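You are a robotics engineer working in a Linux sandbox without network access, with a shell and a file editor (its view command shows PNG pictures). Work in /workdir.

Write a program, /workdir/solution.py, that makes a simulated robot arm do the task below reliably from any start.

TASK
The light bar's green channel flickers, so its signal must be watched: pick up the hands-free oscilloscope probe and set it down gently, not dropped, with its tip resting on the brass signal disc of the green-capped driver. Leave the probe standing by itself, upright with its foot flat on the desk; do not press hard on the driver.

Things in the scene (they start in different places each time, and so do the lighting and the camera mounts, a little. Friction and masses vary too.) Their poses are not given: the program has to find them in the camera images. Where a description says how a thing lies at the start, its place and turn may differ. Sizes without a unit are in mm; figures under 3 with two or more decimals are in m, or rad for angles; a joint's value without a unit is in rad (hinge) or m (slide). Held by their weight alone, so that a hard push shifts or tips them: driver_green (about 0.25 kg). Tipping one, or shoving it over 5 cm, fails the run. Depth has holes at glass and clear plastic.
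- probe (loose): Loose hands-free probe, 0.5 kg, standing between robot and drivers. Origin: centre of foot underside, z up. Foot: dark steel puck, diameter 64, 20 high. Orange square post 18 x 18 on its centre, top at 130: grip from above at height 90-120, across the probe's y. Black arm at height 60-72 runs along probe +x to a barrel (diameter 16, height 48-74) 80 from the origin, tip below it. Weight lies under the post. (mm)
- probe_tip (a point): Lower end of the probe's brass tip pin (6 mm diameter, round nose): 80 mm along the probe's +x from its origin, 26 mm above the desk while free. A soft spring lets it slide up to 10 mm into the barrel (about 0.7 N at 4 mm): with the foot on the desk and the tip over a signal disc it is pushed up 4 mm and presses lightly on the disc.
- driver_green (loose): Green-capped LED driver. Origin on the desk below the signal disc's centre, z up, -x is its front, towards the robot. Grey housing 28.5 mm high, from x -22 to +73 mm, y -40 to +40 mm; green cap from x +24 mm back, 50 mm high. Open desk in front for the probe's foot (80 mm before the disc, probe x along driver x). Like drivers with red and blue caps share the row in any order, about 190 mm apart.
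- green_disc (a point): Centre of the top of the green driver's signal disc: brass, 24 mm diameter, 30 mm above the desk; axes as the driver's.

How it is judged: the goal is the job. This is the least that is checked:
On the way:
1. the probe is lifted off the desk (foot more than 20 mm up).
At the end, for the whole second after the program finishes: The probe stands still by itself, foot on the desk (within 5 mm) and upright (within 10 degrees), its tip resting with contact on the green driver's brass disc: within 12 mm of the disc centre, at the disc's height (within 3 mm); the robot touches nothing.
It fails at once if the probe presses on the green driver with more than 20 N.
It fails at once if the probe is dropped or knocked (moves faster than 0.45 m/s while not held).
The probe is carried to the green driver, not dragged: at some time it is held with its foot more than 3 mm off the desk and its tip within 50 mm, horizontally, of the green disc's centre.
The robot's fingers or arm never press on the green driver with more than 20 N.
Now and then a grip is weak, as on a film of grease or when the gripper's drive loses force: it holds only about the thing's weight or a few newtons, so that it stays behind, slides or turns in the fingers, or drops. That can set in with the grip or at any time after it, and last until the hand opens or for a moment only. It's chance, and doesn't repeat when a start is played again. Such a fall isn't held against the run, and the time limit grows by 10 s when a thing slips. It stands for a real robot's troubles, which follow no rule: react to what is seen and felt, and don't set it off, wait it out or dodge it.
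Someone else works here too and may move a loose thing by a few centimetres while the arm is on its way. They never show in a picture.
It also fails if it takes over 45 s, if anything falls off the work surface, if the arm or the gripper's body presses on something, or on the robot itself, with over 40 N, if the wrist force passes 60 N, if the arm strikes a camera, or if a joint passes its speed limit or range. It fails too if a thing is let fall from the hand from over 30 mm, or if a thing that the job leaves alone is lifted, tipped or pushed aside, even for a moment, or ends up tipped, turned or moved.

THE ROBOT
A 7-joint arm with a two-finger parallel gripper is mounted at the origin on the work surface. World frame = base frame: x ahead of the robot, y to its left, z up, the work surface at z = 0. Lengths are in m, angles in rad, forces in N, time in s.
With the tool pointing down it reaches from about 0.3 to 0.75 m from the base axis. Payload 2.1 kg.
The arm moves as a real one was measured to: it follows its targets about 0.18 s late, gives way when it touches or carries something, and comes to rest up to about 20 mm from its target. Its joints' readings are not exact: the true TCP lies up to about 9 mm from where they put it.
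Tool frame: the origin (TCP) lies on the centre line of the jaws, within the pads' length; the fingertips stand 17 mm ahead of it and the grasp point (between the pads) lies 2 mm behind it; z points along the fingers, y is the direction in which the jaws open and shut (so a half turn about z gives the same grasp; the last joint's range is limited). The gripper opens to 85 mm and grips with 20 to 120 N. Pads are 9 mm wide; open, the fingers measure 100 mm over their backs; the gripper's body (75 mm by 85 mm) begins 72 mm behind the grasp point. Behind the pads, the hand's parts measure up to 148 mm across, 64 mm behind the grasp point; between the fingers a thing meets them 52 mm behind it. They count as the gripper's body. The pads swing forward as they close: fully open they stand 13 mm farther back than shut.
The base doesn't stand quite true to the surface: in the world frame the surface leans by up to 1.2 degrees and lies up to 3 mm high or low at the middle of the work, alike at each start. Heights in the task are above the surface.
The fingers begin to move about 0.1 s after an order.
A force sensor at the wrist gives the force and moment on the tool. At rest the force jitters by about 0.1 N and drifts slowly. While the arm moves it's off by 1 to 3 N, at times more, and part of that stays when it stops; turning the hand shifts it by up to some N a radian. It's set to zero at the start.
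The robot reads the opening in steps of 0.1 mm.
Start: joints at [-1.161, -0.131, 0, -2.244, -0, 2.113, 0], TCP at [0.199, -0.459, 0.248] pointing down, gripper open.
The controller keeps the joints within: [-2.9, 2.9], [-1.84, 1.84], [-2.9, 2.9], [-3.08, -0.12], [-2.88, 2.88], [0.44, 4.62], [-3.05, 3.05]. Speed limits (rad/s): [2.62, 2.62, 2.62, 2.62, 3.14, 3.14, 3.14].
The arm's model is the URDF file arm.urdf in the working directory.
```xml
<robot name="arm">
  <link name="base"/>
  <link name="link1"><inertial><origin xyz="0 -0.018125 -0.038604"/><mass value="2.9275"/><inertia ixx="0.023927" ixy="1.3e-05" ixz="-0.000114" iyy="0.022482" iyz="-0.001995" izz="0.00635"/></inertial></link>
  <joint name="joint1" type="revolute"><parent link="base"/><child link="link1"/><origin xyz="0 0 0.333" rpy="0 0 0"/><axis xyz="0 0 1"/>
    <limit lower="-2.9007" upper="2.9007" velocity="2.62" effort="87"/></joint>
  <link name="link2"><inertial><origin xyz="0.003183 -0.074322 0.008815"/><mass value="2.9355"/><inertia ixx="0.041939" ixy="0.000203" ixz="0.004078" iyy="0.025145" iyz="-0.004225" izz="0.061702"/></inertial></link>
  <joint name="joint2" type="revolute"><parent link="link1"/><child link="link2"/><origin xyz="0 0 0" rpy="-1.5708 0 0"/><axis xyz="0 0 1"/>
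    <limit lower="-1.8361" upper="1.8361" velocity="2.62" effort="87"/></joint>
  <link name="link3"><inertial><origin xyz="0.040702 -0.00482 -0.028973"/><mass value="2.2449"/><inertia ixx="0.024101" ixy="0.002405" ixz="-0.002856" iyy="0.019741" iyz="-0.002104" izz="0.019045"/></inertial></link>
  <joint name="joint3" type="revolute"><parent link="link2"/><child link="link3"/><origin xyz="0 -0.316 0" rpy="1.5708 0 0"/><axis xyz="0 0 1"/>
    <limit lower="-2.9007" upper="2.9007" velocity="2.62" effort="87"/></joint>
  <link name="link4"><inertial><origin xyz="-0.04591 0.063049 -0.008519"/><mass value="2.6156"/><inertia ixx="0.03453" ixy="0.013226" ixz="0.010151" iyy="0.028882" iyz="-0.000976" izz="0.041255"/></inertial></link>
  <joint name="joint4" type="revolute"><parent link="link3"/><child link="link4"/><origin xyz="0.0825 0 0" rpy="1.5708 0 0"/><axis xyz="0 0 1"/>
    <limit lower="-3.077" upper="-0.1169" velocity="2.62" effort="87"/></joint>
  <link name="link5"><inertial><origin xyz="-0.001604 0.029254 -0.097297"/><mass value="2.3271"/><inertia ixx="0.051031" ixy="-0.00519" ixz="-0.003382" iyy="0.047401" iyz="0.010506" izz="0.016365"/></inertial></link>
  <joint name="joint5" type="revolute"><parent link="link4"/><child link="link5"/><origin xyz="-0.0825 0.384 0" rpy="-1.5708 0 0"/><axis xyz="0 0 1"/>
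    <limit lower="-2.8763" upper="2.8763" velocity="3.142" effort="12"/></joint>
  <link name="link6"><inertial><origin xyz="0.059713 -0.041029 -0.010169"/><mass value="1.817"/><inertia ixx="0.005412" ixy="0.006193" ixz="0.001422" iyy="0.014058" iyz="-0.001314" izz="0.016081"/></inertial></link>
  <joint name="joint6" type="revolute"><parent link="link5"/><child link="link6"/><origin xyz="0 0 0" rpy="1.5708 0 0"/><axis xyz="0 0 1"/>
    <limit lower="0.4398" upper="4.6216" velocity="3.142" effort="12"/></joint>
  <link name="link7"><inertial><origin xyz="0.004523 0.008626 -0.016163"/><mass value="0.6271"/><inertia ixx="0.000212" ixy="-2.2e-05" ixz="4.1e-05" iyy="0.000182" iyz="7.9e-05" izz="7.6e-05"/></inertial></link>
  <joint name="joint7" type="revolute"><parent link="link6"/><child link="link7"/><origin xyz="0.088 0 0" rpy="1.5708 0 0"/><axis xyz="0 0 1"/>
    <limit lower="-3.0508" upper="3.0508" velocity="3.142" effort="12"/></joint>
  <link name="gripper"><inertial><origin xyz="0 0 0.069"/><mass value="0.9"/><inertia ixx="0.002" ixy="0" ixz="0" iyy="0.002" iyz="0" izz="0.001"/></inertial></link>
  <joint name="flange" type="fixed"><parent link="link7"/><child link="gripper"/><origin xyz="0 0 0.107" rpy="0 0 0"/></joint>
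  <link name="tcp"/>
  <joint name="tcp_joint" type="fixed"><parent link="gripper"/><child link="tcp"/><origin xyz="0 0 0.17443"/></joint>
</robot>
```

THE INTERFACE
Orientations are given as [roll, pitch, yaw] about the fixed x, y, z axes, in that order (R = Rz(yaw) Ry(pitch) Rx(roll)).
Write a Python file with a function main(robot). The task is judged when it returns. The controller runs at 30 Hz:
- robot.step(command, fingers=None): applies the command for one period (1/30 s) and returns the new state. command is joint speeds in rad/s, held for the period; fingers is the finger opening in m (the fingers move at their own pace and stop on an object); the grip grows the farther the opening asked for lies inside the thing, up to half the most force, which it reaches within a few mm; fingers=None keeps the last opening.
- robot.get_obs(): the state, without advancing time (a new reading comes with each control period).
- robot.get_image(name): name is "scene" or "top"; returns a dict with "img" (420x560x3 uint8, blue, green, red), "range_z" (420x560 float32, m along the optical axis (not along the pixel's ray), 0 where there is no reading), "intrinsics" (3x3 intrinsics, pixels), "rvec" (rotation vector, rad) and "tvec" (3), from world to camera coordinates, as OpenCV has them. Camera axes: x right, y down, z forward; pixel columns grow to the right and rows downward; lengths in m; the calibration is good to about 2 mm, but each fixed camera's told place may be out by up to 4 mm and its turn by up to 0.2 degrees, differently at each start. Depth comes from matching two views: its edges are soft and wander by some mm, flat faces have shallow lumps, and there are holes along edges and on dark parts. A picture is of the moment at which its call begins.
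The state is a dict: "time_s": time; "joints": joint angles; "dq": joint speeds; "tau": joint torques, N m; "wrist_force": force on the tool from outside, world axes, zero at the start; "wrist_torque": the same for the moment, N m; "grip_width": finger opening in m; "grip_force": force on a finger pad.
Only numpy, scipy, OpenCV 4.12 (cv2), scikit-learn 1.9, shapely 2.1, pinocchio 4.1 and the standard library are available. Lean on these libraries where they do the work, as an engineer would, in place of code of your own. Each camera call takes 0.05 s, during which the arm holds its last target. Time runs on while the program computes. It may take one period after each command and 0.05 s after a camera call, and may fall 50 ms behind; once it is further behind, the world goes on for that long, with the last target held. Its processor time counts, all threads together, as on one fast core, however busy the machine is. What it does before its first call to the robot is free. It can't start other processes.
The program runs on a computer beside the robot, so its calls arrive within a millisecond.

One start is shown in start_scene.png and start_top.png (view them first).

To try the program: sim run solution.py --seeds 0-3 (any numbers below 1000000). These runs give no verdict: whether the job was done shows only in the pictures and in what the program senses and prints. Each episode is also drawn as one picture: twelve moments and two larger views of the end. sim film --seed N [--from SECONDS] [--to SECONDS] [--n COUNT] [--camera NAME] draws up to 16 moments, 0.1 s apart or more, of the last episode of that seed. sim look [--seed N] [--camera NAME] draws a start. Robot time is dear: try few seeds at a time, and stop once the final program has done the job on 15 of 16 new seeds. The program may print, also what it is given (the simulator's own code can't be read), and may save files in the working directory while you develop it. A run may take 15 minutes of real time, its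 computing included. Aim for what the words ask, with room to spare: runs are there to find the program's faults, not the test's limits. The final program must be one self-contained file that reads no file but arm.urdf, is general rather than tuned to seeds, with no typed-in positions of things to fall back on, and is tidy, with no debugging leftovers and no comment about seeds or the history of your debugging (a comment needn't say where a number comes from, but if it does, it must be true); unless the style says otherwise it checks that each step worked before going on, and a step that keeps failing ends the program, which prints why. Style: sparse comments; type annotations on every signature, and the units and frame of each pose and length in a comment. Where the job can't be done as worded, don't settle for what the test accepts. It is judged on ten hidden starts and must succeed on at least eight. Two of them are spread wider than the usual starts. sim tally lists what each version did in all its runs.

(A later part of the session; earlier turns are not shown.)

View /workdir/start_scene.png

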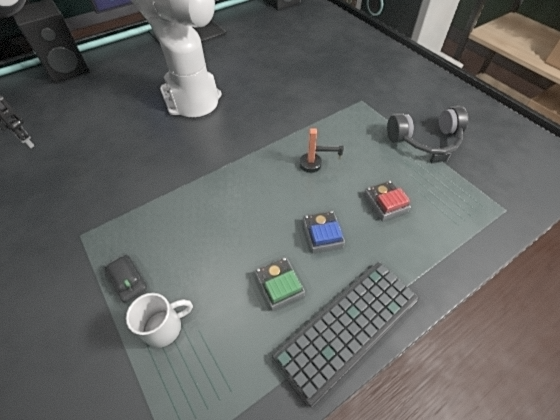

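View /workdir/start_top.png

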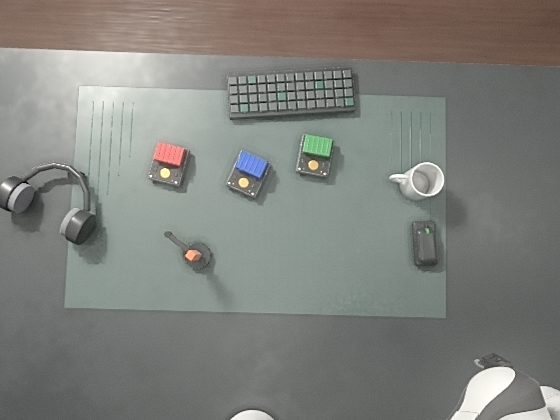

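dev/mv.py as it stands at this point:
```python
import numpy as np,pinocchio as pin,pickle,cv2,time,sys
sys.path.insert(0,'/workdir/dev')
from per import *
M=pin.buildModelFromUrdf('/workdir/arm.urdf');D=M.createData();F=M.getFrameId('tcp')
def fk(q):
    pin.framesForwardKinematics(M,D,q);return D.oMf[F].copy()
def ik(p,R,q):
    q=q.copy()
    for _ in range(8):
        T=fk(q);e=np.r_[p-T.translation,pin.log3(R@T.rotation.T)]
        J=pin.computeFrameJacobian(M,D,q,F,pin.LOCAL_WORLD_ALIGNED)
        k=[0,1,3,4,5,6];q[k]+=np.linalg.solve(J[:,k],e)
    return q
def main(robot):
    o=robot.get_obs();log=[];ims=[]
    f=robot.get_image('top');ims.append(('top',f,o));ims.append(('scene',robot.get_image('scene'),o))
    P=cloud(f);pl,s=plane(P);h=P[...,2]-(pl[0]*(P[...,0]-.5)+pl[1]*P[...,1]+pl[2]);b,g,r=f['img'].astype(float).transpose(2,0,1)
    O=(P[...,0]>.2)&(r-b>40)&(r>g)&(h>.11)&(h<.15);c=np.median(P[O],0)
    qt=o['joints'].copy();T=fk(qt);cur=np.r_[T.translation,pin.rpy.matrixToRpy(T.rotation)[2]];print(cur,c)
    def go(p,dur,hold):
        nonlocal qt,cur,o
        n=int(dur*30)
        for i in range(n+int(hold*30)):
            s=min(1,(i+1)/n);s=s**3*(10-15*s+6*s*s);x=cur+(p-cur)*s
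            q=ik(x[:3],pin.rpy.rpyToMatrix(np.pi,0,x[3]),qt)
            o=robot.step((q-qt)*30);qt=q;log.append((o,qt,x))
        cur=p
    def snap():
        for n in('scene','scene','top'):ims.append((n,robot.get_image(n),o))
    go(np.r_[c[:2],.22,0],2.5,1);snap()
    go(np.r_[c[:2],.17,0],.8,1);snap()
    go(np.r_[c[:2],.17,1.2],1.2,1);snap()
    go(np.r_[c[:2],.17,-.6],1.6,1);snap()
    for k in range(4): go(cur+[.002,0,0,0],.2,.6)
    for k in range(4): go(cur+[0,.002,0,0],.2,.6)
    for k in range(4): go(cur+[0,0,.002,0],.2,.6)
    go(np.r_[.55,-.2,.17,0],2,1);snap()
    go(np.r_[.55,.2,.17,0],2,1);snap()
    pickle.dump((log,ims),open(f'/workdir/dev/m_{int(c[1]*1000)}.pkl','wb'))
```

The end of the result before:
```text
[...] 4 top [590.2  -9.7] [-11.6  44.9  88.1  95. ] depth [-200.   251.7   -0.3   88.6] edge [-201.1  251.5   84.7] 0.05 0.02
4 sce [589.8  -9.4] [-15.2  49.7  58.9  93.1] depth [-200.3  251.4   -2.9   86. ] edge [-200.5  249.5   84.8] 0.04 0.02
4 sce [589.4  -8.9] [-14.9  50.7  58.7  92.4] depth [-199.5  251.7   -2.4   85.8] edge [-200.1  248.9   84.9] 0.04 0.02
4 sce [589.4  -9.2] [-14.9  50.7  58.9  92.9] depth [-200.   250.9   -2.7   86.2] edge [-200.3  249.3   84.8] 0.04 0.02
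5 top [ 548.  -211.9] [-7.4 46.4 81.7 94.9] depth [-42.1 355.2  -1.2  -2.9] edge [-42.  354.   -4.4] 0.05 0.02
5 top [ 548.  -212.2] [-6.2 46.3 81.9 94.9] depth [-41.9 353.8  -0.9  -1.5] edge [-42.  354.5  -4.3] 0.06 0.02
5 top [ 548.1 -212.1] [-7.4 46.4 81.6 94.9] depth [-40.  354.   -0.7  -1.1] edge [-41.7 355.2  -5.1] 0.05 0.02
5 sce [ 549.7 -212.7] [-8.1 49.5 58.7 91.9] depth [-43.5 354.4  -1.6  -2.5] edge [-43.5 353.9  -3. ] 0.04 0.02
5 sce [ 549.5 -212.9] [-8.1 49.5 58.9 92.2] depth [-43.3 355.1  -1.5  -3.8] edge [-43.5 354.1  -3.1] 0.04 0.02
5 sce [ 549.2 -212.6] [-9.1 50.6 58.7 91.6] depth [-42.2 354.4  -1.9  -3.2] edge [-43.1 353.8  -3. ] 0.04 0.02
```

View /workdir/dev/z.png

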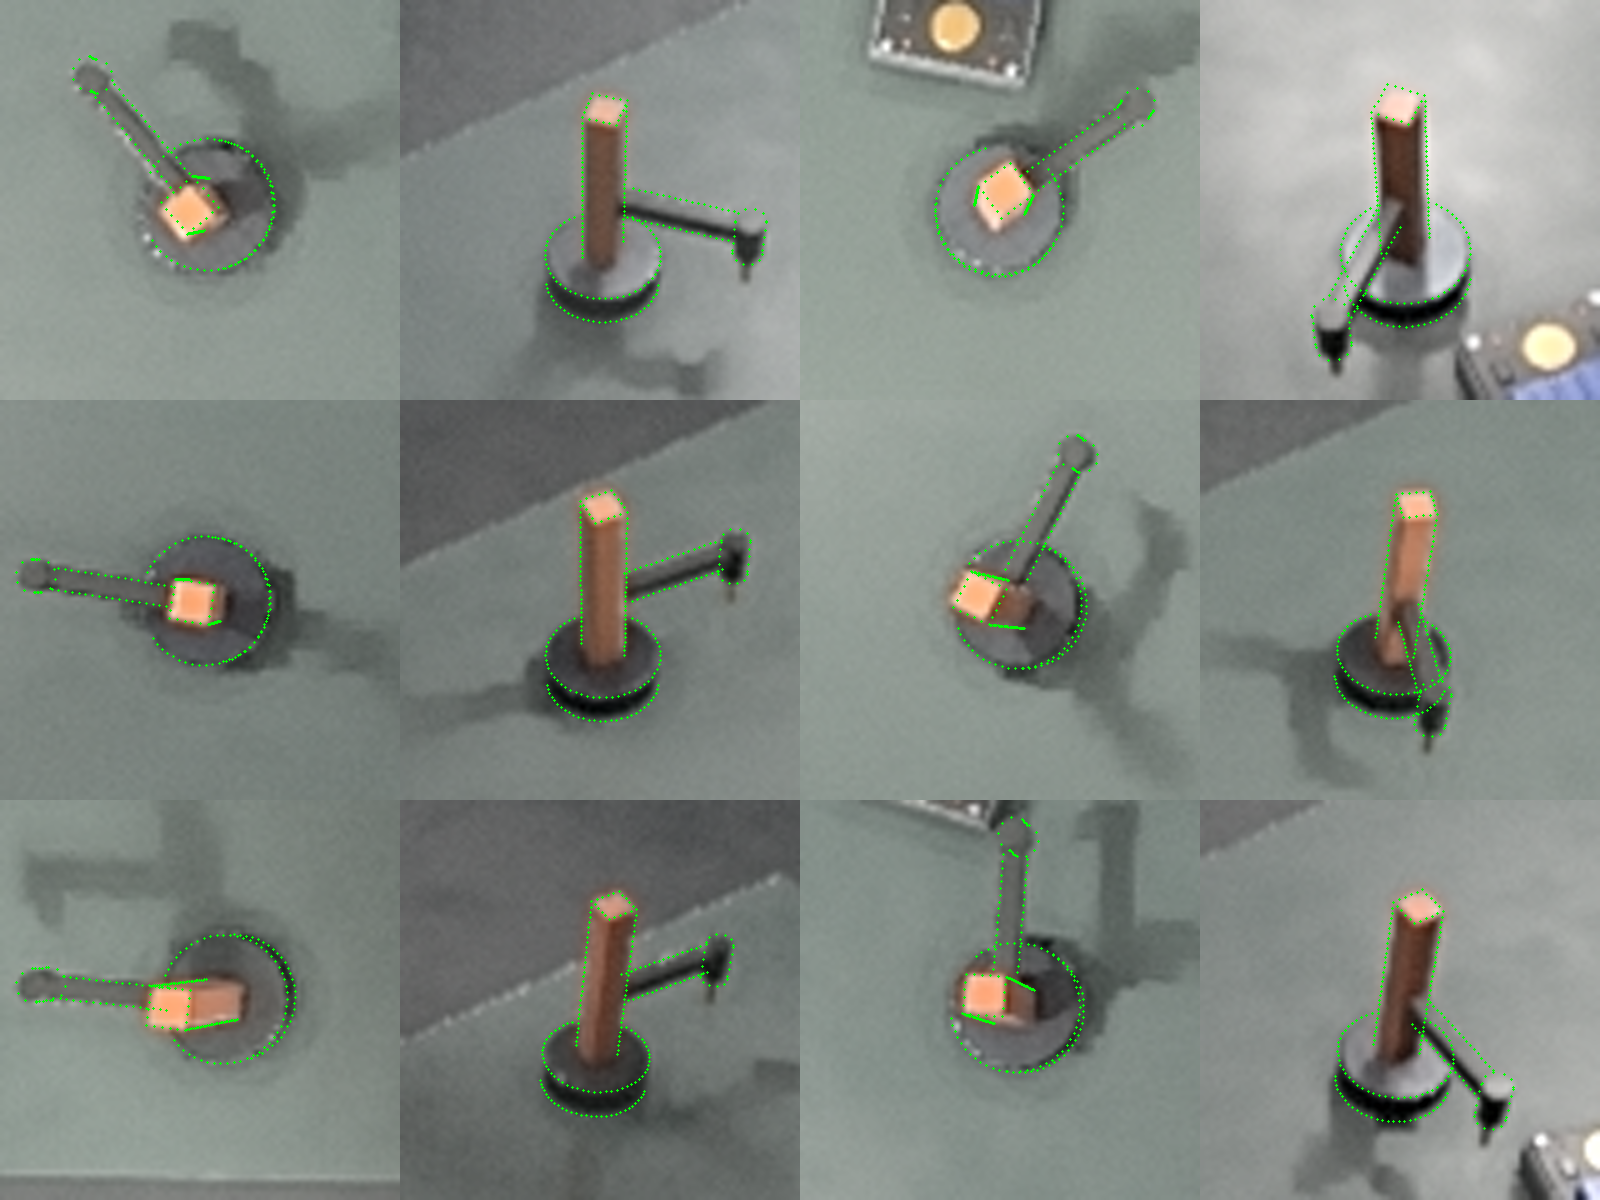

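```bash
cd /workdir; cat > solution.py <<'E'
"""Stand the hands-free probe on the desk with its tip on the green driver's signal disc.

Lengths are in m, angles in rad, forces in N, times in s. The desk frame is the world frame
levelled onto the desk (z = 0 on it). A pose is [x, y, z, yaw] in the desk frame. Wrist, probe and
driver are all measured with the scene camera, so that its mounting error cancels between them.
"""
from collections import deque
from collections.abc import Callable
from itertools import product
from pathlib import Path
from typing import Any, NamedTuple

import cv2
import numpy as np
import pinocchio as pin
from scipy.interpolate import BPoly
from scipy.optimize import least_squares
from scipy.spatial import KDTree
from scipy.spatial.transform import Rotation

Array = np.ndarray
Guard = Callable[[], bool]

DT = 1 / 30
UP = np.array([0.0, 0.0, 1.0, 0.0])  # pose step of 1 m along desk z
WORKSPACE = np.array([[0.2, -0.5], [0.9, 0.5]])  # m, corners of the searched area, desk xy

FOOT_RADIUS = 0.032  # m
TIP_REACH = 0.080  # m, along probe x
CAP_CENTRE = 0.047  # m, along driver x
WRIST_RADIUS = 0.0425  # m, about tool z, as the depth image shows it

OPEN = 0.085  # m, between the pads
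POST_WIDTH = 0.018  # m
CLEAR_HEIGHT = 0.18  # m, desk z of the TCP with the fingers above the post
GRIP_HEIGHT = 0.102  # m, desk z of the TCP when gripping
CARRY_HEIGHT = 0.036  # m, desk z of the foot
HOVER_HEIGHT = 0.015  # m, desk z of the foot
STAND_OFF = 0.045  # m, along driver -x, where the carry pauses for a look

MAX_ATTEMPTS = 5
LAST_RETRY_TIME = 31.0


class StepFailed(Exception):
    """A step did not have the effect it was checked for."""


class Probe(NamedTuple):
    pose: Array  # centre of the foot's underside, desk frame
    tilt: float  # rad, from desk z


def wrap(angle: float, period: float = 2 * np.pi) -> float:
    return (angle + period / 2) % period - period / 2


def rot_z(yaw: float) -> Array:
    return pin.rpy.rpyToMatrix(0.0, 0.0, float(yaw))


def ahead(pose: Array, distance: float) -> Array:
    """The pose (desk frame) moved by distance (m) along its own x."""
    return pose + distance * np.array([np.cos(pose[3]), np.sin(pose[3]), 0.0, 0.0])


def at_height(pose: Array, z: float) -> Array:
    """The pose (desk frame) at desk height z (m)."""
    return pose + (z - pose[2]) * UP


def gap(a: Array, b: Array) -> float:
    """Horizontal distance (m) between two poses in the desk frame."""
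    return float(np.linalg.norm(a[:2] - b[:2]))


def mean_pose(poses: list[Array]) -> Array:
    """Mean of nearby poses (desk frame)."""
    return np.mean([[*p[:3], poses[0][3] + wrap(p[3] - poses[0][3])] for p in poses], axis=0)


def bezier(poses: list[Array]) -> BPoly:
    """Curve over [0, 1] with the given control poses (desk frame)."""
    return BPoly(np.array(poses)[:, None, :], [0.0, 1.0])


# ---------------------------------------------------------------- perception


class View:
    """One picture with a point (m, desk frame, NaN at holes) for each pixel."""

    def __init__(self, shot: dict[str, Any], desk: pin.SE3) -> None:
        # desk: the desk frame's placement in the world frame (m)
        self.to_camera = pin.SE3(cv2.Rodrigues(shot["rvec"])[0], np.ravel(shot["tvec"])) * desk
        self.intrinsics = shot["intrinsics"]
        self.image = shot["img"].astype(np.float32)
        self.depth = shot["range_z"]
        rows, cols = np.indices(self.depth.shape)
        z = np.where(self.depth > 0, self.depth, np.nan)
        rays = np.dstack([cols * z, rows * z, z]).reshape(-1, 3)
        rotation = self.to_camera.rotation
        points = rays @ (np.linalg.inv(self.intrinsics).T @ rotation)
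        self.points = (points - self.to_camera.translation @ rotation).reshape(*z.shape, 3)
        self.x, self.y, self.z = self.points.transpose(2, 0, 1)
        (x0, y0), (x1, y1) = WORKSPACE
        self.inside = (self.x > x0) & (self.x < x1) & (self.y > y0) & (self.y < y1)

    def within(self, centre: Array, radius: float) -> Array:
        """Mask of the pixels horizontally within radius (m) of centre (m, desk frame)."""
        return (self.x - centre[0]) ** 2 + (self.y - centre[1]) ** 2 < radius**2

    def plan_view(self, centre: Array, half: int) -> Array:
        """The level plane through centre (m, desk frame) at 1 mm a pixel; columns x, rows y."""
        basis = self.to_camera.rotation[:, :2] * 0.001
        corner = self.to_camera.act(centre) - half * basis.sum(axis=1)
        homography = self.intrinsics @ np.column_stack([basis, corner])
        return cv2.warpPerspective(self.image, homography, (2 * half + 1,) * 2,
                                   flags=cv2.INTER_LINEAR | cv2.WARP_INVERSE_MAP)


def find_desk(shot: dict[str, Any]) -> pin.SE3:
    """The desk frame's placement in the world frame (m), as this camera sees it."""
    view = View(shot, pin.SE3.Identity())
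    points = view.points[view.inside & (view.x < 0.75) & (np.abs(view.z) < 0.03)][::7]
    if len(points) < 500:
        raise StepFailed("the desk is not in view")
    design = np.column_stack([points[:, :2], np.ones(len(points))])
    a, b, c = least_squares(lambda k: design @ k - points[:, 2], np.zeros(3),
                            loss="cauchy", f_scale=0.002).x
    tilt = Rotation.align_vectors([[-a, -b, 1.0]], [[0.0, 0.0, 1.0]])[0]
    return pin.SE3(tilt.as_matrix(), np.array([0.0, 0.0, c]))


def signed_distance(excess: Array) -> Array:
    return np.linalg.norm(np.maximum(excess, 0), axis=1) + np.minimum(excess.max(axis=1), 0)


def box(points: Array, low: tuple[float, ...], high: tuple[float, ...]) -> Array:
    """Signed distance (m) to the box between two corners (m, in the points' frame)."""
    return signed_distance(np.maximum(np.array(low) - points, points - np.array(high)))


def cylinder(points: Array, x: float, radius: float, low: float, high: float) -> Array:
    """Signed distance (m) to an upright cylinder at (x, 0) (m, in the points' frame)."""
    radial = np.hypot(points[:, 0] - x, points[:, 1]) - radius
    axial = np.maximum(low - points[:, 2], points[:, 2] - high)
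    return signed_distance(np.column_stack([radial, axial]))


def probe_foot(points: Array) -> Array:
    """Signed distance (m) from points (m, probe frame) to the foot."""
    return cylinder(points, 0.0, FOOT_RADIUS, 0.0, 0.020)


def probe_arm(points: Array) -> Array:
    """Signed distance (m) from points (m, probe frame) to the arm and barrel."""
    return np.minimum(box(points, (0.009, -0.005, 0.060), (TIP_REACH, 0.005, 0.072)),
                      cylinder(points, TIP_REACH, 0.008, 0.048, 0.074))


def probe_shape(points: Array) -> Array:
    """Signed distance (m) from points (m, probe frame) to the whole probe."""
    post = box(points, (-0.009, -0.009, 0.0), (0.009, 0.009, 0.130))
    return np.minimum.reduce([probe_foot(points), probe_arm(points), post])


def driver_shape(points: Array) -> Array:
    """Signed distance (m) from points (m, driver frame) to the housing and cap."""
    return np.minimum(box(points, (-0.022, -0.040, -0.02), (0.073, 0.040, 0.0285)),
                      box(points, (0.024, -0.034, 0.0), (0.070, 0.034, 0.048)))


def in_frame(points: Array, pose: Array) -> Array:
    """Points (m, desk frame) expressed in the frame of a pose."""
    return (points - pose[:3]) @ rot_z(pose[3])


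def best_pose(shape: Callable[[Array], Array], points: Array, poses: list[Array]) -> Array:
    """The pose (desk frame) that lays the shape closest onto the points (m, desk frame)."""
    return max(poses, key=lambda p: np.exp(-(shape(in_frame(points, p)) / 0.004) ** 2).sum())


def strongest_blob(mask: Array, weight: Array) -> Array:
    labels = cv2.connectedComponents(mask.astype(np.uint8))[1]
    sums = np.bincount(labels[mask], weight[mask], minlength=1)
    return mask & (labels == sums.argmax())


def find_post(view: View, hand: Array | None) -> Array:
    """Rough foot of the orange post (m, desk frame); hand is the TCP's pose if it is around it."""
    blue, green, red = view.image.transpose(2, 0, 1)
    warmth = red - blue
    orange = (warmth > 0.15 * red + 8) & (green - blue > 0.12 * warmth) & (red - green > 0.3 * warmth)
    region = view.inside & (view.z > 0.058)
    if hand is not None:
        region = (region & view.within(hand, 0.1)) | (view.within(hand, 0.025) & (view.z > 0.025))
    post = strongest_blob(orange & region & (view.z < 0.19), warmth)
    if post.sum() >= 10:
        return np.array([np.median(view.x[post]), np.median(view.y[post]), 0.0])
    if hand is None:
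        raise StepFailed("the probe's orange post is not in view")
    return np.array([hand[0], hand[1], 0.0])


def find_probe(view: View, hand: Array | None) -> Probe:
    """Fit the probe's shape to the depth; hand is the TCP's pose (desk frame) if at the post."""
    post = find_post(view, hand)
    ceiling = 0.14 if hand is None else hand[2] - 0.022  # m, desk z below the fingers
    points = view.points[view.within(post, 0.11) & (view.z > 0.011) & (view.z < ceiling)]
    radial = np.linalg.norm(points[:, :2] - post[:2], axis=1)
    pose = best_pose(probe_foot, points[(radial > 0.014) & (radial < 0.03)],
                     [np.array([*post[:2], z, 0.0]) for z in np.arange(0.0, 0.06, 0.004)])
    level = (radial > 0.025) & (np.abs(points[:, 2] - pose[2] - 0.067) < 0.014)
    pose = best_pose(probe_arm, points[level],
                     [np.array([*pose[:3], yaw]) for yaw in np.arange(-np.pi, np.pi, 0.1)])

    def local(cloud: Array, state: Array) -> Array:
        # state: pose, then roll and pitch (rad)
        return (cloud - state[:3]) @ pin.rpy.rpyToMatrix(state[4], state[5], state[3])

    state = np.append(pose, [0.0, 0.0])
    for gate in (0.014, 0.008):
        near = points[probe_shape(local(points, state)) < gate]
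        if len(near) < 60:
            raise StepFailed("too little of the probe is in view")
        state = least_squares(lambda s: np.append(probe_shape(local(near, s)), 0.1 * s[4:]), state,
                              loss="soft_l1", f_scale=0.001, x_scale=[1, 1, 1, 15, 15, 15],
                              ftol=1e-4, max_nfev=25).x
    fitted = local(near, state)
    if min((np.abs(part(fitted)) < 0.004).sum() for part in (probe_foot, probe_arm)) < 15:
        raise StepFailed("the depth image does not match an upright probe")
    return Probe(state[:4], float(np.hypot(*state[4:])))


def centre_on_disc(view: View, driver: Array) -> Array:
    """The driver's pose (desk frame) shifted onto the brass disc, if that is in plain view."""
    patch = view.plan_view(np.array([*driver[:2], 0.030]), 24)
    brass = patch[..., 2] - 0.5 * patch[..., 0]
    disc = np.clip(12.5 - np.hypot(*np.mgrid[-16:17, -16:17]), 0, 1).astype(np.float32)
    _, score, _, peak = cv2.minMaxLoc(cv2.matchTemplate(brass, disc, cv2.TM_CCOEFF_NORMED))
    if score < 0.88:
        return driver
    return driver + 0.001 * np.array([peak[0] - 8, peak[1] - 8, 0, 0])


def find_driver(view: View) -> Array:
    """Pose (desk frame) of the green driver."""
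    blue, green, red = view.image.transpose(2, 0, 1)
    greenness = green - np.maximum(red, blue)
    cap = strongest_blob(view.inside & (greenness > 10) & (np.abs(view.z - 0.05) < 0.009), greenness)
    if cap.sum() < 80:
        raise StepFailed("the green cap is not in view")
    centre = view.points[cap].mean(axis=0)
    points = view.points[view.within(centre, 0.09) & (view.z > 0.015) & (view.z < 0.055)][::2]
    pose = best_pose(driver_shape, points, [ahead(np.array([*centre[:2], 0.0, yaw]), -CAP_CENTRE)
                                            for yaw in np.arange(-np.pi, np.pi, 0.15)])
    near = points[driver_shape(in_frame(points, pose)) < 0.008]
    fit = least_squares(lambda p: driver_shape(in_frame(near, p)), pose, loss="soft_l1",
                        f_scale=0.001, x_scale=[1, 1, 1, 15], ftol=1e-4, max_nfev=25)
    if np.median(np.abs(fit.fun)) > 0.003:
        raise StepFailed("the depth image does not match a driver")
    return centre_on_disc(view, at_height(fit.x, 0.0))


def find_wrist_offset(view: View, tcp: pin.SE3) -> Array:
    """Pose step (desk frame) from where the joints put the tool's axis to where it is seen."""
    points = view.points[view.within(tcp.translation, 0.07)]
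    x, y, z = ((points - tcp.translation) @ tcp.rotation).T  # m, tool frame
    on_bracket = (z > -0.224) & (x + y > 0)
    ring = np.column_stack([x, y])[(z > -0.238) & (z < -0.192) & ~on_bracket]
    if len(ring) < 30:
        return np.zeros(4)
    fit = least_squares(lambda c: np.linalg.norm(ring - c, axis=1) - WRIST_RADIUS, np.zeros(2),
                        loss="cauchy", f_scale=0.0015)
    if np.linalg.norm(fit.x) > 0.02:
        return np.zeros(4)
    return np.array([*tcp.rotation[:2, :2] @ fit.x, 0.0, 0.0])


def find_obstacles(view: View, probe: Array) -> Array:
    """Points (m, desk frame) on things near the desk, other than the held probe and the hand."""
    smooth = cv2.morphologyEx(view.depth, cv2.MORPH_GRADIENT, np.ones((3, 3))) < 0.016
    hand = view.within(probe, 0.09) & (view.z > 0.07)
    points = view.points[view.inside & smooth & ~hand & (view.z > 0.016) & (view.z < 0.14)]
    return points[probe_shape(in_frame(points, probe)) > 0.02]


# ---------------------------------------------------------------- motion


class Arm:
    """Moves the downward-pointing tool, making up for the joints' lag and friction."""

    LAG = 0.17
    FRICTION = np.array([0.005, 0.010, 0.005, 0.011, 0.008, 0.016, 0.016])  # rad of dead band
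    MAX_SPEED = np.array([1.9, 1.9, 1.9, 1.9, 2.4, 2.4, 2.4])  # rad/s
    IK_JOINTS = [0, 1, 3, 4, 5, 6]

    def __init__(self, robot: Any, model: pin.Model, desk: pin.SE3) -> None:
        # desk: the desk frame's placement in the world frame (m)
        self.robot, self.model, self.desk = robot, model, desk
        self.data = model.createData()
        self.frame = model.getFrameId("tcp")
        self.state = robot.get_obs()
        self.reference = np.array(self.state["joints"])
        self.target = self.reference.copy()
        self.integral = np.zeros(7)
        self.forces = deque([np.array(self.state["wrist_force"])], maxlen=4)
        rotation = self.tcp().rotation
        self.goal = np.append(self.tcp().translation, np.arctan2(rotation[1, 0], rotation[0, 0]))

    def tcp(self, joints: Array | None = None) -> pin.SE3:
        """The TCP's placement (m, desk frame), by default at the measured joints."""
        joints = np.array(self.state["joints"]) if joints is None else joints
        pin.framesForwardKinematics(self.model, self.data, joints)
        return self.desk.actInv(self.data.oMf[self.frame])

    def pose(self) -> Array:
        """The TCP's measured pose (desk frame), its yaw continuous with the goal's."""
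        tcp = self.tcp()
        yaw = np.arctan2(tcp.rotation[1, 0], tcp.rotation[0, 0])
        return np.append(tcp.translation, self.goal[3] + wrap(yaw - self.goal[3]))

    def force(self) -> Array:
        """Smoothed wrist force, world axes."""
        return np.mean(self.forces, axis=0)

    def solve(self, pose: Array) -> Array:
        """Joints that put the TCP at a pose (desk frame) near the current goal."""
        wanted = pin.SE3(pin.rpy.rpyToMatrix(np.pi, 0.0, pose[3]), pose[:3])
        joints = self.reference.copy()
        for _ in range(4):
            error = pin.log6(self.tcp(joints).actInv(wanted)).vector
            jacobian = pin.computeFrameJacobian(self.model, self.data, joints, self.frame, pin.LOCAL)
            joints[self.IK_JOINTS] += np.linalg.solve(jacobian[:, self.IK_JOINTS], error)
        margin = np.minimum(joints - self.model.lowerPositionLimit,
                            self.model.upperPositionLimit - joints)
        if margin.min() < 0.06 or np.linalg.norm(error) > 1e-3 or joints[3] > -0.6:
            raise StepFailed("the pose is out of the arm's reach")
        return joints

    def send(self, speeds: Array, fingers: float | None = None) -> None:
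        speeds = np.clip(speeds, -self.MAX_SPEED, self.MAX_SPEED)
        self.target += speeds * DT
        self.state = self.robot.step(speeds, fingers=fingers)
        self.forces.append(np.array(self.state["wrist_force"]))

    def track(self, pose: Array) -> None:
        """Spend one period following the next pose (desk frame) of a path."""
        joints = self.solve(pose)
        lead = self.LAG * (joints - self.reference) / DT
        error = self.reference - self.state["joints"]
        self.integral = np.clip(self.integral + 3.0 * DT * np.clip(error, -0.005, 0.005), -0.03, 0.03)
        friction = self.FRICTION * np.tanh((lead + error) / 0.004)
        self.reference, self.goal = joints, pose
        self.send((joints + lead + error + self.integral + friction - self.target) / DT)

    def wait(self, duration: float, fingers: float | None = None) -> None:
        """Keep the joint targets still; fingers is the opening (m)."""
        for _ in range(round(duration / DT)):
            self.send(np.zeros(7), fingers)

    def settle(self) -> None:
        for _ in range(20):
            self.track(self.goal)
            error = (self.pose() - self.goal) * [1, 1, 1, TIP_REACH]
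            if np.linalg.norm(error) < 0.0012 and np.abs(self.state["dq"]).max() < 0.015:
                return

    def halt(self) -> None:
        """Make the present pose the goal and take the push off the joints."""
        self.goal = self.pose()
        self.reference = self.solve(self.goal)
        for _ in range(6):
            self.send((self.reference + self.integral - self.target) / DT)

    def move(self, poses: list[Array], speed: float, guard: Guard | None = None) -> bool:
        """Follow a curve to the last pose (desk frame) at a mean speed (m/s) unless guard fires."""
        curve = bezier([self.goal, *poses])
        steps = np.diff(curve(np.linspace(0, 1, 20)), axis=0)
        length, turn = np.linalg.norm(steps[:, :3], axis=1).sum(), np.abs(steps[:, 3]).sum()
        duration = 0.3 + max(length / speed, turn / min(1.0, 7 * speed))
        t = np.linspace(0, 1, round(duration / DT) + 1)[1:]
        for pose in curve(t**3 * (10 - 15 * t + 6 * t**2)):
            self.track(pose)
            if guard is not None and guard():
                self.halt()
                return False
        self.settle()
        return True

    def bump_guard(self, limit: float) -> Guard:
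        start = self.force()
        return lambda: bool(np.linalg.norm(self.force() - start) > limit)


def plan_carry(start: Array, end: Array, obstacles: Array) -> list[Array]:
    """Control poses of the probe (desk frame) that keep foot and tip over low, open ground.

    The obstacles are points (m, desk frame).
    """
    for_foot = KDTree(obstacles[:, :2])
    for_tip = KDTree(obstacles[obstacles[:, 2] > 0.038, :2])

    def cost(poses: list[Array]) -> float:
        path = bezier([start, *poses])(np.linspace(0, 1, 30))
        foot = path[:, :2]
        tip = foot + TIP_REACH * np.column_stack([np.cos(path[:, 3]), np.sin(path[:, 3])])
        lacking = (np.maximum(FOOT_RADIUS + 0.03 - for_foot.query(foot, distance_upper_bound=0.1)[0], 0)
                   + np.maximum(0.03 - for_tip.query(tip, distance_upper_bound=0.1)[0], 0)
                   + np.maximum(0.32 - np.linalg.norm(foot, axis=1), 0))
        return np.linalg.norm(np.diff(foot, axis=0), axis=1).sum() + 100 * (lacking**2).sum()

    back = ahead(end, -1.0) - end
    bows = (0.0, 0.05, 0.1, 0.16, 0.24)  # m, away from the row of drivers
    return min(([start + a * back, end + b * back, end] for a, b in product(bows, bows)), key=cost)


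def choose_yaws(probe: Array, spot: Array) -> tuple[float, float]:
    """Tool yaws (rad, desk frame) for gripping at probe and setting down at spot (desk poses)."""
    turn = wrap(spot[3] - probe[3])

    def cost(yaws: tuple[float, float]) -> float:
        last_joint = max(abs(np.arctan2(p[1], p[0]) - yaw) for p, yaw in zip((probe, spot), yaws))
        return 100 * max(last_joint - 2.9, 0) + abs(yaws[1] - yaws[0]) + abs(yaws[1])

    grips = wrap(probe[3]) + np.pi * np.arange(-2, 3)
    turns = (turn, turn - np.copysign(2 * np.pi, turn))
    return min(((grip, grip + t) for grip, t in product(grips, turns)), key=cost)


# ---------------------------------------------------------------- the job


class Job:
    def __init__(self, robot: Any, model: pin.Model) -> None:
        self.robot = robot
        self.desks = {name: find_desk(robot.get_image(name)) for name in ("scene", "top")}
        self.arm = Arm(robot, model, self.desks["scene"])
        self.closed = False
        self.spot = np.zeros(4)  # where the probe is to stand, desk frame
        self.spot_yaw = 0.0  # rad, desk frame, of the tool when it stands there
        self.grip_z = GRIP_HEIGHT  # m, TCP above the foot's underside
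        self.empty_force = 0.0  # world z, at the wrist

    def view(self, name: str = "scene") -> View:
        return View(self.robot.get_image(name), self.desks[name])

    def measure(self, finder: Callable[[View], Any], count: int) -> list[Any]:
        """Results of finder on count fresh pictures; two bad pictures are put up with."""
        results: list[Any] = []
        failures = 0
        while len(results) < count:
            try:
                results.append(finder(self.view()))
            except StepFailed:
                failures += 1
                if failures > 2:
                    raise
        return results

    def see_probe(self, count: int = 2) -> Probe:
        pose = self.arm.pose()
        hand = pose if self.closed or pose[2] < CLEAR_HEIGHT - 0.015 else None
        fits = self.measure(lambda view: find_probe(view, hand), count)
        return Probe(mean_pose([fit.pose for fit in fits]), float(np.mean([fit.tilt for fit in fits])))

    def see_spot(self, count: int = 1) -> None:
        spot = ahead(mean_pose(self.measure(find_driver, count)), -TIP_REACH)
        self.spot_yaw += wrap(spot[3] - self.spot[3])
        self.spot = spot

    def miss(self, probe: Probe) -> float:
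        """Horizontal distance (m) from the probe's tip to the disc's centre."""
        return gap(ahead(probe.pose, TIP_REACH), ahead(self.spot, TIP_REACH))

    def approach(self, probe: Probe) -> None:
        """Bring the open fingers above the post, following it if it is moved meanwhile."""
        for _ in range(4):
            yaw, self.spot_yaw = choose_yaws(probe.pose, self.spot)
            above = np.array([*probe.pose[:2], CLEAR_HEIGHT, yaw])
            middle = (self.arm.goal + above) / 2  # pushed outwards, to swing round the base
            middle[:2] *= 1 + 0.5 * gap(self.arm.goal, above)
            if not self.arm.move([middle, above], 0.32, self.arm.bump_guard(20.0)):
                raise StepFailed("the arm met something on its way to the probe")
            before, probe = probe, self.see_probe(1)
            if gap(probe.pose, before.pose) < 0.008 and abs(wrap(probe.pose[3] - before.pose[3])) < 0.15:
                return
        raise StepFailed("the probe keeps moving")

    def grip(self) -> None:
        arm = self.arm
        if not arm.move([at_height(arm.goal, GRIP_HEIGHT)], 0.11, arm.bump_guard(9.0)):
            raise StepFailed("a finger met something on the way down")
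        offset = np.mean(self.measure(lambda view: find_wrist_offset(view, arm.tcp()), 2), axis=0)
        probe = self.see_probe(3)
        yaw = arm.goal[3] + wrap(probe.pose[3] - arm.goal[3], np.pi)
        centred = np.array([*probe.pose[:2], GRIP_HEIGHT, yaw]) - offset
        if gap(centred, arm.goal) > 0.025 or abs(yaw - arm.goal[3]) > 0.4:
            raise StepFailed("the post is no longer between the fingers")
        if not arm.move([centred], 0.06, arm.bump_guard(9.0)):
            raise StepFailed("a finger met something beside the post")
        arm.wait(0.3, POST_WIDTH + 0.022)
        self.empty_force = arm.force()[2]
        self.closed = True
        for opening in np.linspace(POST_WIDTH + 0.022, POST_WIDTH - 0.012, 16):
            arm.wait(DT, opening)
        arm.wait(0.3)
        self.grip_z = arm.pose()[2]
        if abs(arm.state["grip_width"] - POST_WIDTH) > 0.005:
            raise StepFailed("the fingers did not close on the post")

    def check_held(self, count: int = 2) -> Probe:
        """The probe as seen, provided that it still sits in the fingers as it was gripped."""
        if self.arm.state["grip_width"] < POST_WIDTH - 0.005:
            raise StepFailed("the probe slipped out of the fingers")
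        probe = self.see_probe(count)
        if self.arm.pose()[2] - probe.pose[2] > self.grip_z + 0.009:
            raise StepFailed("the probe slid in the fingers")
        if probe.tilt > 0.09:
            raise StepFailed("the probe turned in the fingers")
        return probe

    def load_guard(self) -> Guard:
        """Fires on a knock or when the probe's weight leaves the hand."""
        arm, start, bump = self.arm, self.arm.force()[2], self.arm.bump_guard(10.0)
        return lambda: bool(bump() or arm.force()[2] - start > 3.0
                            or arm.state["grip_width"] < POST_WIDTH - 0.005)

    def carry_through(self, probe: Probe, poses: list[Array], speed: float) -> bool:
        """Move the held probe along control poses (desk frame) at a mean speed (m/s)."""
        offset = self.arm.pose() - probe.pose
        return self.arm.move([pose + offset for pose in poses], speed, self.load_guard())

    def aim(self, probe: Probe, height: float, short: float = 0.0) -> Array:
        """Probe pose (desk frame) at height (m) over the spot, short (m) of it along driver x."""
        yaw = probe.pose[3] + self.spot_yaw - self.arm.pose()[3]
        return np.array([*ahead(self.spot, -short)[:2], height, yaw])

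    def carry(self) -> Probe:
        """Lift the probe and bring it to a halt in front of the green driver."""
        arm = self.arm
        if not arm.move([arm.pose() + CARRY_HEIGHT * UP], 0.06, arm.bump_guard(18.0)):
            raise StepFailed("the probe is caught on something")
        for _ in range(6):
            probe = self.check_held()
            self.see_spot()
            end = self.aim(probe, CARRY_HEIGHT, STAND_OFF)
            if gap(probe.pose, end) < 0.015 and abs(probe.pose[3] - end[3]) < 0.15:
                return probe
            obstacles = np.vstack([find_obstacles(self.view(name), probe.pose) for name in self.desks])
            self.carry_through(probe, plan_carry(probe.pose, end, obstacles), 0.13)
        raise StepFailed("the probe does not arrive at the driver")

    def align(self, probe: Probe) -> Probe:
        """Hold the probe just off the desk with its tip over the disc."""
        for _ in range(4):
            end = self.aim(probe, HOVER_HEIGHT)
            tip_error = ahead(self.spot, TIP_REACH) - ahead(np.array(
                [*end[:3], probe.pose[3] + self.spot_yaw - self.arm.pose()[3]]), TIP_REACH)
            end[:2] += tip_error[:2]
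            self.carry_through(probe, [at_height(end, probe.pose[2]), end], 0.06)
            probe = self.check_held(3)
            self.see_spot(2)
            if self.miss(probe) < 0.003:
                break
            if self.miss(probe) > 0.015:
                probe = self.back_off(probe)
        if self.miss(probe) > 0.006:
            raise StepFailed("the tip does not come to rest over the disc")
        return probe

    def back_off(self, probe: Probe) -> Probe:
        """Raise the probe again, so that the tip clears the cap on a longer move."""
        self.carry_through(probe, [at_height(probe.pose, CARRY_HEIGHT)], 0.06)
        return self.check_held()

    def lower(self, height: float) -> None:
        """Lower the probe from height (m, desk z of its foot) until something takes its weight."""
        arm = self.arm
        start, floor = arm.force()[2], arm.goal[2] - height - 0.007
        while arm.goal[2] > floor and arm.force()[2] - start < 4.0:
            speed = np.interp(arm.goal[2] - floor, [0.012, 0.03], [0.01, 0.04])
            arm.track(arm.goal - speed * DT * UP)
        arm.halt()

    def put_down(self, probe: Probe) -> Probe:
        for _ in range(3):
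            self.lower(max(probe.pose[2], 0.0))
            probe = self.see_probe(1)
            if probe.pose[2] < 0.003 + FOOT_RADIUS * probe.tilt:
                return probe
        raise StepFailed("the foot does not reach the desk")

    def let_go(self) -> None:
        arm = self.arm
        if self.closed:
            for opening in np.linspace(arm.state["grip_width"] - 0.004, POST_WIDTH + 0.012, 12):
                arm.wait(DT, max(opening, 0.0))
            arm.wait(0.5, OPEN)
            self.closed = False
        if arm.goal[2] < CLEAR_HEIGHT - 0.005:
            arm.goal = arm.pose()
            arm.move([at_height(arm.goal, CLEAR_HEIGHT)], 0.12, arm.bump_guard(20.0))

    def recover(self) -> None:
        """Leave the probe standing on the desk with the open hand above it."""
        arm = self.arm
        if self.closed and arm.state["grip_width"] > POST_WIDTH - 0.005:
            try:
                probe = self.see_probe(1)
                if probe.pose[2] > 0.003:
                    self.put_down(probe)
            except StepFailed:
                if self.empty_force - arm.force()[2] > 2.5:
                    self.lower(arm.pose()[2] - self.grip_z)
        self.let_go()

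    def attempt(self) -> float:
        """One go at the job; returns the distance (m) from the tip to the disc's centre."""
        self.see_spot()
        self.approach(self.see_probe(1))
        self.grip()
        self.put_down(self.align(self.carry()))
        self.let_go()
        probe = self.see_probe(3)
        self.see_spot(2)
        if probe.tilt > 0.09 or probe.pose[2] > 0.005:
            raise StepFailed("the probe does not stand flat on the desk")
        allowed = 0.007 if self.arm.state["time_s"] < LAST_RETRY_TIME else 0.010  # m
        if self.miss(probe) > allowed:
            raise StepFailed(f"the tip is {1000 * self.miss(probe):.0f} mm from the disc's centre")
        return self.miss(probe)


def main(robot: Any) -> None:
    model = pin.buildModelFromUrdf(str(Path(__file__).with_name("arm.urdf")))
    try:
        job = Job(robot, model)
        for number in range(1, MAX_ATTEMPTS + 1):
            try:
                miss = job.attempt()
            except StepFailed as failure:
                print(f"Attempt {number} failed: {failure}.")
                job.recover()
            else:
                print(f"The probe stands with its tip {1000 * miss:.1f} mm from the disc's centre.")
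                return
        print(f"Giving up after {MAX_ATTEMPTS} failed attempts.")
    except StepFailed as failure:
        print(f"Giving up: {failure}.")
E
cat > dev/off.py <<'E'
import sys,pickle,time;sys.path.insert(0,'/workdir')
from solution import *
import solution as S
np.set_printoptions(precision=1,suppress=True,linewidth=200)
k=np.array([1000,1000,1000,57.3]);cd=S.centre_on_disc
for i in range(6):
    D=pickle.load(open(f'/workdir/dev/s{i}.pkl','rb'))
    for c in('top','scene'):
        desk=find_desk(D[c][0])
        for f in D[c]:
            t0=time.time();v=View(f,desk);t1=time.time();S.centre_on_disc=lambda v,d:d;d0=find_driver(v);d=cd(v,d0);t2=time.time();p=find_probe(v,None)
            print(i,c[:3],d*k,(d0-d)[:2]*1000,(p.pose-d*[1,1,0,0])*k,round(p.tilt*57.3,1),np.array([t1-t0,t2-t1,time.time()-t2])*1000)
    f=D['scene'][0];print(cv2.projectPoints(np.array([[.33,.3,.34],[.33,0,.34],[.33,-.25,.34]]),f['rvec'],f['tvec'],f['intrinsics'],None)[0].ravel())
log,ims=pickle.load(open('/workdir/dev/m_52.pkl','rb'));M=pin.buildModelFromUrdf('/workdir/arm.urdf');Dd=M.createData();desk=find_desk(ims[1][1])
for n,f,o in ims[2:]:
    if n=='scene':
        pin.framesForwardKinematics(M,Dd,o['joints']);print(find_wrist_offset(View(f,desk),desk.actInv(Dd.oMf[M.getFrameId('tcp')]))*1000)
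E
python3 dev/off.py
```

```text
0 top [546.  -90.9   0.  -13.2] [2. 0.] [-102.7  141.5   16.3   36.9] 5.7 [13.2 25.9 43.3]
0 top [546.4 -90.9   0.  -10.1] [ 0. -2.] [-106.4  142.8   16.    40.8] 7.3 [18.  19.5 47.5]
0 top [545.9 -90.4   0.  -12.5] [ 1. -4.] [-102.8  142.6   16.1   37.2] 6.6 [11.2 19.  38.7]
0 sce [539.9 -92.7   0.  -11.9] [-1.  0.] [-101.5  146.9   -0.9   39.5] 0.8 [ 6.9 15.5 27.1]
0 sce [540.2 -92.9   0.  -12.7] [-1.  1.] [-101.5  146.8   -0.6   38.8] 0.7 [ 8.2 14.6 27.6]
0 sce [540.3 -92.6   0.  -11.5] [-2.  0.] [-103.7  143.4   17.8   39.6] 7.4 [10.2 14.  36.2]
[349.   19.4 239.1  57.1 122.6  97. ]
1 top [685.5 109.7   0.   10.3] [3. 1.] [-150.1 -159.5   -1.6  -59. ] 0.9 [13.  17.8 34.9]
1 top [685.4 109.4   0.   11. ] [3. 1.] [-151.6 -155.9   16.2  -54.6] 6.1 [ 9.7 21.  40.9]
1 top [685.2 108.9   0.   14.3] [4. 0.] [-154.1 -155.6   16.5  -53.4] 6.7 [ 9.7 22.3 44.9]
1 sce [689.3 101.7   0.   14.6] [0. 1.] [-151.1 -155.1   17.3  -53.5] 1.8 [ 7.4 18.8 30.6]
1 sce [689.5 101.7   0.   13.9] [0. 1.] [-152.1 -154.3   17.3  -57.4] 2.4 [ 8.  16.7 49.4]
1 sce [689.3 102.1   0.   14. ] [1. 1.] [-150.9 -157.3   -1.7  -55.8] 0.6 [ 8.4 15.8 28.8]
[340.1  19.1 231.9  55.4 113.2  95.3]
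2 top [710.4  -6.9   0.  -11.6] [1. 1.] [-268.4   72.1   -0.9   75.7] 0.9 [ 8.2 16.8 37.1]
2 top [709.7  -7.2   0.  -11.3] [2. 0.] [-268.6   65.5   16.7   78.1] 5.6 [ 8.2 20.7 34.5]
2 top [709.9  -7.5   0.  -13.8] [2. 0.] [-268.    67.    16.1   76.9] 5.1 [ 9.5 16.7 40.2]
2 sce [703.6  -5.    0.  -12.3] [0. 2.] [-265.8   66.4   16.1   82.9] 5.9 [ 7.9 17.1 26.9]
2 sce [704.   -5.2   0.  -12.1] [-1.  2.] [-268.1   68.7   15.1   82.6] 4.5 [ 8.2 22.9 65.3]
2 sce [703.8  -5.4   0.  -11.7] [-1.  2.] [-265.9   69.8   16.4   82.5] 4.7 [ 9.9 25.7 39.3]
[351.5  11.2 240.4  48.7 124.3  88. ]
3 top [700.  159.1   0.    2.6] [ 3. -1.] [-217.    10.4   16.3  -23.2] 6.8 [13.8 23.7 55. ]
3 top [700.3 159.1   0.    1.5] [2. 0.] [-215.9    8.5   16.2  -22.5] 5.9 [11.7 28.3 49.5]
3 top [699.6 159.1   0.    1.2] [2. 1.] [-214.8    8.9   15.9  -23.6] 5.8 [15.7 26.  59.3]
3 sce [699.8 162.7   0.    3.7] [-2.  0.] [-214.8    9.    16.4  -24.2] 2.9 [10.1 21.4 42.2]
3 sce [699.6 162.5   0.    3.7] [-2.  1.] [-213.    11.2   -0.2  -26.9] 0.8 [14.3 23.7 49.8]
3 sce [699.8 163.1   0.    2.9] [-1.  0.] [-212.5    8.6   -1.2  -27. ] 1.3 [10.2 27.1 48.2]
[349.6  13.8 240.8  50.3 125.8  89. ]
4 top [589.7  -9.9   0.  -13.6] [1. 1.] [-199.3  249.7   -0.3   87. ] 0.9 [12.3 24.3 51.7]
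4 top [590.  -10.3   0.  -12. ] [2. 0.] [-199.8  251.6   -0.6   85.9] 1.3 [11.6 29.  48.4]
4 top [590.2 -10.4   0.  -11.4] [1. 1.] [-198.9  252.2    0.    87.8] 1.5 [16.7 34.5 56.6]
4 sce [589.4  -9.7   0.  -12.7] [0. 2.] [-199.   246.5   15.5   85.5] 4.9 [ 9.9 24.6 48.1]
4 sce [589.6  -9.5   0.  -11.3] [0. 1.] [-200.4  245.6   15.9   82.5] 5.8 [11.5 23.3 67.2]
Traceback (most recent call last):
  File "/workdir/dev/off.py", line 11, in <module>
    t0=time.time();v=View(f,desk);t1=time.time();S.centre_on_disc=lambda v,d:d;d0=find_driver(v);d=cd(v,d0);t2=time.time();p=find_probe(v,None)
                                                                                                                             ~~~~~~~~~~^^^^^^^^
  File "/workdir/solution.py", line 232, in find_probe
    raise StepFailed("the depth image does not match an upright probe")
solution.StepFailed: the depth image does not match an upright probe
```

```bash
cd /workdir; python3 - <<'E'
s=open('solution.py').read()
s=s.replace("""    pose = best_pose(probe_foot, points[(radial > 0.014) & (radial < 0.03)],
""","""    foot_top = points[(radial > 0.014) & (radial < 0.03)]
    pose = best_pose(lambda p: p[:, 2] - FOOT_HEIGHT, foot_top,
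""").replace("FOOT_RADIUS, 0.0, 0.020)","FOOT_RADIUS, 0.0, FOOT_HEIGHT)").replace("TIP_REACH = 0.080","FOOT_HEIGHT = 0.020  # m\nTIP_REACH = 0.080")
a=s.index("            tip_error = ahead");b=s.index("            self.carry_through(probe, [at_height(end")
s=s[:a]+s[b:]
s=s.replace("""        return np.array([*ahead(self.spot, -short)[:2], height, yaw])
""","""        tip = ahead(self.spot, TIP_REACH - short)
        return ahead(np.array([*tip[:2], height, yaw]), -TIP_REACH)
""")
open('solution.py','w').write(s)
E
python3 dev/off.py
cat > dev/dbg.py <<'E'
import sys,pickle,time,importlib.util
import numpy as np,cv2
sp=importlib.util.spec_from_file_location('solution','/workdir/solution.py');S=importlib.util.module_from_spec(sp);sp.loader.exec_module(S)
np.set_printoptions(precision=1,suppress=True,linewidth=200)
k=np.array([1000,1000,1000,57.3])
class R:
    def __init__(s,r):s.r=r;s.log=[];s.ims=[];s.job=None
    def get_obs(s):return s.r.get_obs()
    def get_image(s,n):
        f=s.r.get_image(n);s.ims.append((n,f,s.log[-1][0] if s.log else None));return f
    def step(s,c,fingers=None):
        o=s.r.step(c,fingers=fingers);a=s.job.arm;s.log.append((o,a.goal.copy(),a.target.copy(),a.reference.copy()));return o
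def main(robot):
    r=R(robot)
    def t():return '%.1f'%(r.log[-1][0]['time_s'] if r.log else 0)
    i0=S.Job.__init__
    def init(s,*a):i0(s,*a);r.job=s
    S.Job.__init__=init
    def wrap(n):
        f=getattr(S.Job,n)
        def g(s,*a):
            x=f(s,*a);A=s.arm
            if n=='see_probe':print(t(),'probe',x.pose*k,'tilt %.1f'%(x.tilt*57.3),'hand-probe',(A.pose()-x.pose)*k,'err',(A.pose()-A.goal)*k,'miss %.1f'%(s.miss(x)*1000),'F',A.force(),'w %.1f g %.0f'%(A.state['grip_width']*1000,A.state['grip_force']))
            elif n=='see_spot':print(t(),'  disc',S.ahead(s.spot,.08)*k)
            elif n=='carry_through':
                if not x:print(t(),'GUARD',A.force())
            else:print(t(),n,A.force(),A.state['wrist_torque']*1000)
            return x
        setattr(S.Job,n,g)
    for n in('see_probe','see_spot','carry_through','grip','lower','recover'):wrap(n)
    w=S.find_wrist_offset
    def fw(*a):x=w(*a);print('  wrist',x[:2]*1000);return x
    S.find_wrist_offset=fw
    try:S.main(r)
    finally:
        T=t();j=r.job;A=j.arm;S.Job.see_probe
        if float(T)<38 and not j.closed:
            A.move([S.at_height(A.goal,.22)],.2);A.move([np.array([.33,-.3 if A.goal[1]<0 else .3,.25,A.goal[3]])*[1,1,1,1]+[-.05,np.sign(A.goal[1])*.1,0,0]],.3)
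            vs=[j.view('top') for _ in range(4)]
            try:
                p=S.mean_pose([S.find_probe(v,None).pose for v in vs]);d=S.mean_pose([S.find_driver(v) for v in vs]);print('TOP miss',(S.ahead(p,.08)-d)*k,'T',T)
                c=vs[0].plan_view(np.r_[d[:2],.03],60);e=S.ahead(p,.08)
                cv2.imwrite(f'/workdir/dev/end_{int(d[0]*1000)}_{int(d[1]*1000)}.png',c)
            except S.StepFailed as e:print('TOP',e)
        pickle.dump((r.log,r.ims),open(f'/workdir/dev/run_{int(j.spot[0]*1000)}_{int(j.spot[1]*1000)}.pkl','wb'))
E
```

```text
0 top [546.  -90.9   0.  -13.2] [2. 0.] [-99.  147.1  -2.   40.8] 0.2 [15.4 24.  41.9]
0 top [546.4 -90.9   0.  -10.1] [ 0. -2.] [-101.   147.    -2.1   39.2] 0.8 [12.3 20.5 49.2]
0 top [545.9 -90.4   0.  -12.5] [ 1. -4.] [-99.1 146.8  -2.   39.7] 0.6 [ 9.5 23.9 54.1]
0 sce [539.9 -92.7   0.  -11.9] [-1.  0.] [-101.5  146.9   -0.9   39.5] 0.8 [ 8.5 22.  39.6]
0 sce [540.2 -92.9   0.  -12.7] [-1.  1.] [-101.5  146.8   -0.6   38.8] 0.7 [15.  21.6 45.9]
0 sce [540.3 -92.6   0.  -11.5] [-2.  0.] [-102.2  146.6   -0.4   39.4] 1.2 [ 9.6 20.2 42. ]
[349.   19.4 239.1  57.1 122.6  97. ]
1 top [685.5 109.7   0.   10.3] [3. 1.] [-150.1 -159.5   -1.6  -59. ] 0.9 [15.9 21.2 51.3]
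1 top [685.4 109.4   0.   11. ] [3. 1.] [-148.6 -158.4   -1.9  -60. ] 1.4 [13.5 23.7 49.7]
1 top [685.2 108.9   0.   14.3] [4. 0.] [-150.5 -158.1   -1.5  -55.5] 2.0 [ 9.6 24.6 52.3]
1 sce [689.3 101.7   0.   14.6] [0. 1.] [-150.7 -156.9   -1.2  -56.5] 0.4 [10.9 24.9 50.2]
1 sce [689.5 101.7   0.   13.9] [0. 1.] [-151.7 -156.9   -1.1  -56.9] 0.3 [15.4 25.6 44.4]
1 sce [689.3 102.1   0.   14. ] [1. 1.] [-150.9 -157.3   -1.7  -55.8] 0.6 [11.3 24.  43.9]
[340.1  19.1 231.9  55.4 113.2  95.3]
2 top [710.4  -6.9   0.  -11.6] [1. 1.] [-268.4   72.1   -0.9   75.7] 0.9 [14.4 23.2 57.4]
2 top [709.7  -7.2   0.  -11.3] [2. 0.] [-267.1   72.1   -1.1   77.6] 0.8 [11.  31.2 45.2]
2 top [709.9  -7.5   0.  -13.8] [2. 0.] [-268.5   72.7   -1.8   80.6] 1.7 [10.1 23.7 54.1]
2 sce [703.6  -5.    0.  -12.3] [0. 2.] [-266.2   72.4   -2.    83.6] 1.3 [11.3 24.  45.1]
2 sce [704.   -5.2   0.  -12.1] [-1.  2.] [-266.4   73.    -2.    83.2] 0.9 [10.1 24.7 50. ]
2 sce [703.8  -5.4   0.  -11.7] [-1.  2.] [-266.3   74.    -1.5   83.2] 0.9 [13.7 28.1 40.9]
[351.5  11.2 240.4  48.7 124.3  88. ]
3 top [700.  159.1   0.    2.6] [ 3. -1.] [-212.4   10.3   -1.   -24.6] 1.5 [13.1 23.6 46.3]
3 top [700.3 159.1   0.    1.5] [2. 0.] [-212.7    8.9   -0.8  -22.8] 1.7 [11.1 23.2 46.8]
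3 top [699.6 159.1   0.    1.2] [2. 1.] [-212.     9.3   -1.2  -24.8] 1.4 [10.3 21.2 38.5]
3 sce [699.8 162.7   0.    3.7] [-2.  0.] [-213.6    8.1   -1.5  -25.3] 1.9 [10.9 22.  36.5]
3 sce [699.6 162.5   0.    3.7] [-2.  1.] [-213.    11.2   -0.2  -26.9] 0.8 [12.3 22.5 48.2]
3 sce [699.8 163.1   0.    2.9] [-1.  0.] [-212.5    8.6   -1.2  -27. ] 1.3 [ 9.3 24.8 44.2]
[349.6  13.8 240.8  50.3 125.8  89. ]
4 top [589.7  -9.9   0.  -13.6] [1. 1.] [-199.3  249.7   -0.3   87. ] 0.9 [ 9.9 20.9 43.6]
4 top [590.  -10.3   0.  -12. ] [2. 0.] [-199.8  251.6   -0.6   85.9] 1.3 [ 9.4 22.5 44.1]
4 top [590.2 -10.4   0.  -11.4] [1. 1.] [-198.9  252.2    0.    87.8] 1.5 [ 9.6 28.2 43.9]
4 sce [589.4  -9.7   0.  -12.7] [0. 2.] [-199.2  250.8   -2.7   86.2] 0.9 [ 9.2 20.8 38.9]
4 sce [589.6  -9.5   0.  -11.3] [0. 1.] [-199.8  250.6   -2.2   86.3] 1.6 [ 9.7 21.1 36.4]
4 sce [590.2  -9.7   0.  -11.9] [-1.  2.] [-200.6  251.    -2.5   86.5] 0.4 [10.2 22.1 36.3]
[345.6  28.9 235.4  65.  118.5 103.3]
5 top [ 548.2 -212.2    0.    -8.4] [ 2. -1.] [-43.2 355.3  -1.2  -3.6] 1.5 [12.7 22.3 42.9]
5 top [ 548.4 -212.1    0.    -8.5] [1. 0.] [-41.8 354.   -0.7  -1.6] 0.1 [ 8.8 21.3 59. ]
5 top [ 547.9 -212.5    0.    -8.2] [ 2. -1.] [-41.2 353.9  -0.9  -2.7] 1.6 [10.1 19.4 53.5]
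5 sce [ 549.5 -213.4    0.    -6.2] [-1.  0.] [-42.2 355.   -2.   -2.5] 1.0 [ 9.9 22.8 42.5]
5 sce [ 549.3 -213.3    0.    -7. ] [-1.  1.] [-42.1 355.9  -1.7  -3.8] 0.8 [ 9.5 22.2 44.8]
5 sce [ 549.8 -213.4    0.    -6.8] [-1.  0.] [-41.9 354.8  -2.3  -3.3] 0.9 [10.1 22.4 44.2]
[345.3  16.5 236.3  52.6 119.1  91.3]
[-0.5  0.5  0.   0. ]
[-0.3  1.1  0.   0. ]
[-0.6  0.1  0.   0. ]
[0.2 0.5 0.  0. ]
[-0.5  0.4  0.   0. ]
[-0.2  0.6  0.   0. ]
[-0.1  0.2  0.   0. ]
[-0.6 -0.4  0.   0. ]
[0.6 1.3 0.  0. ]
[0.3 1.2 0.  0. ]
[-1.1  0.2  0.   0. ]
[-0.9 -0.2  0.   0. ]
```

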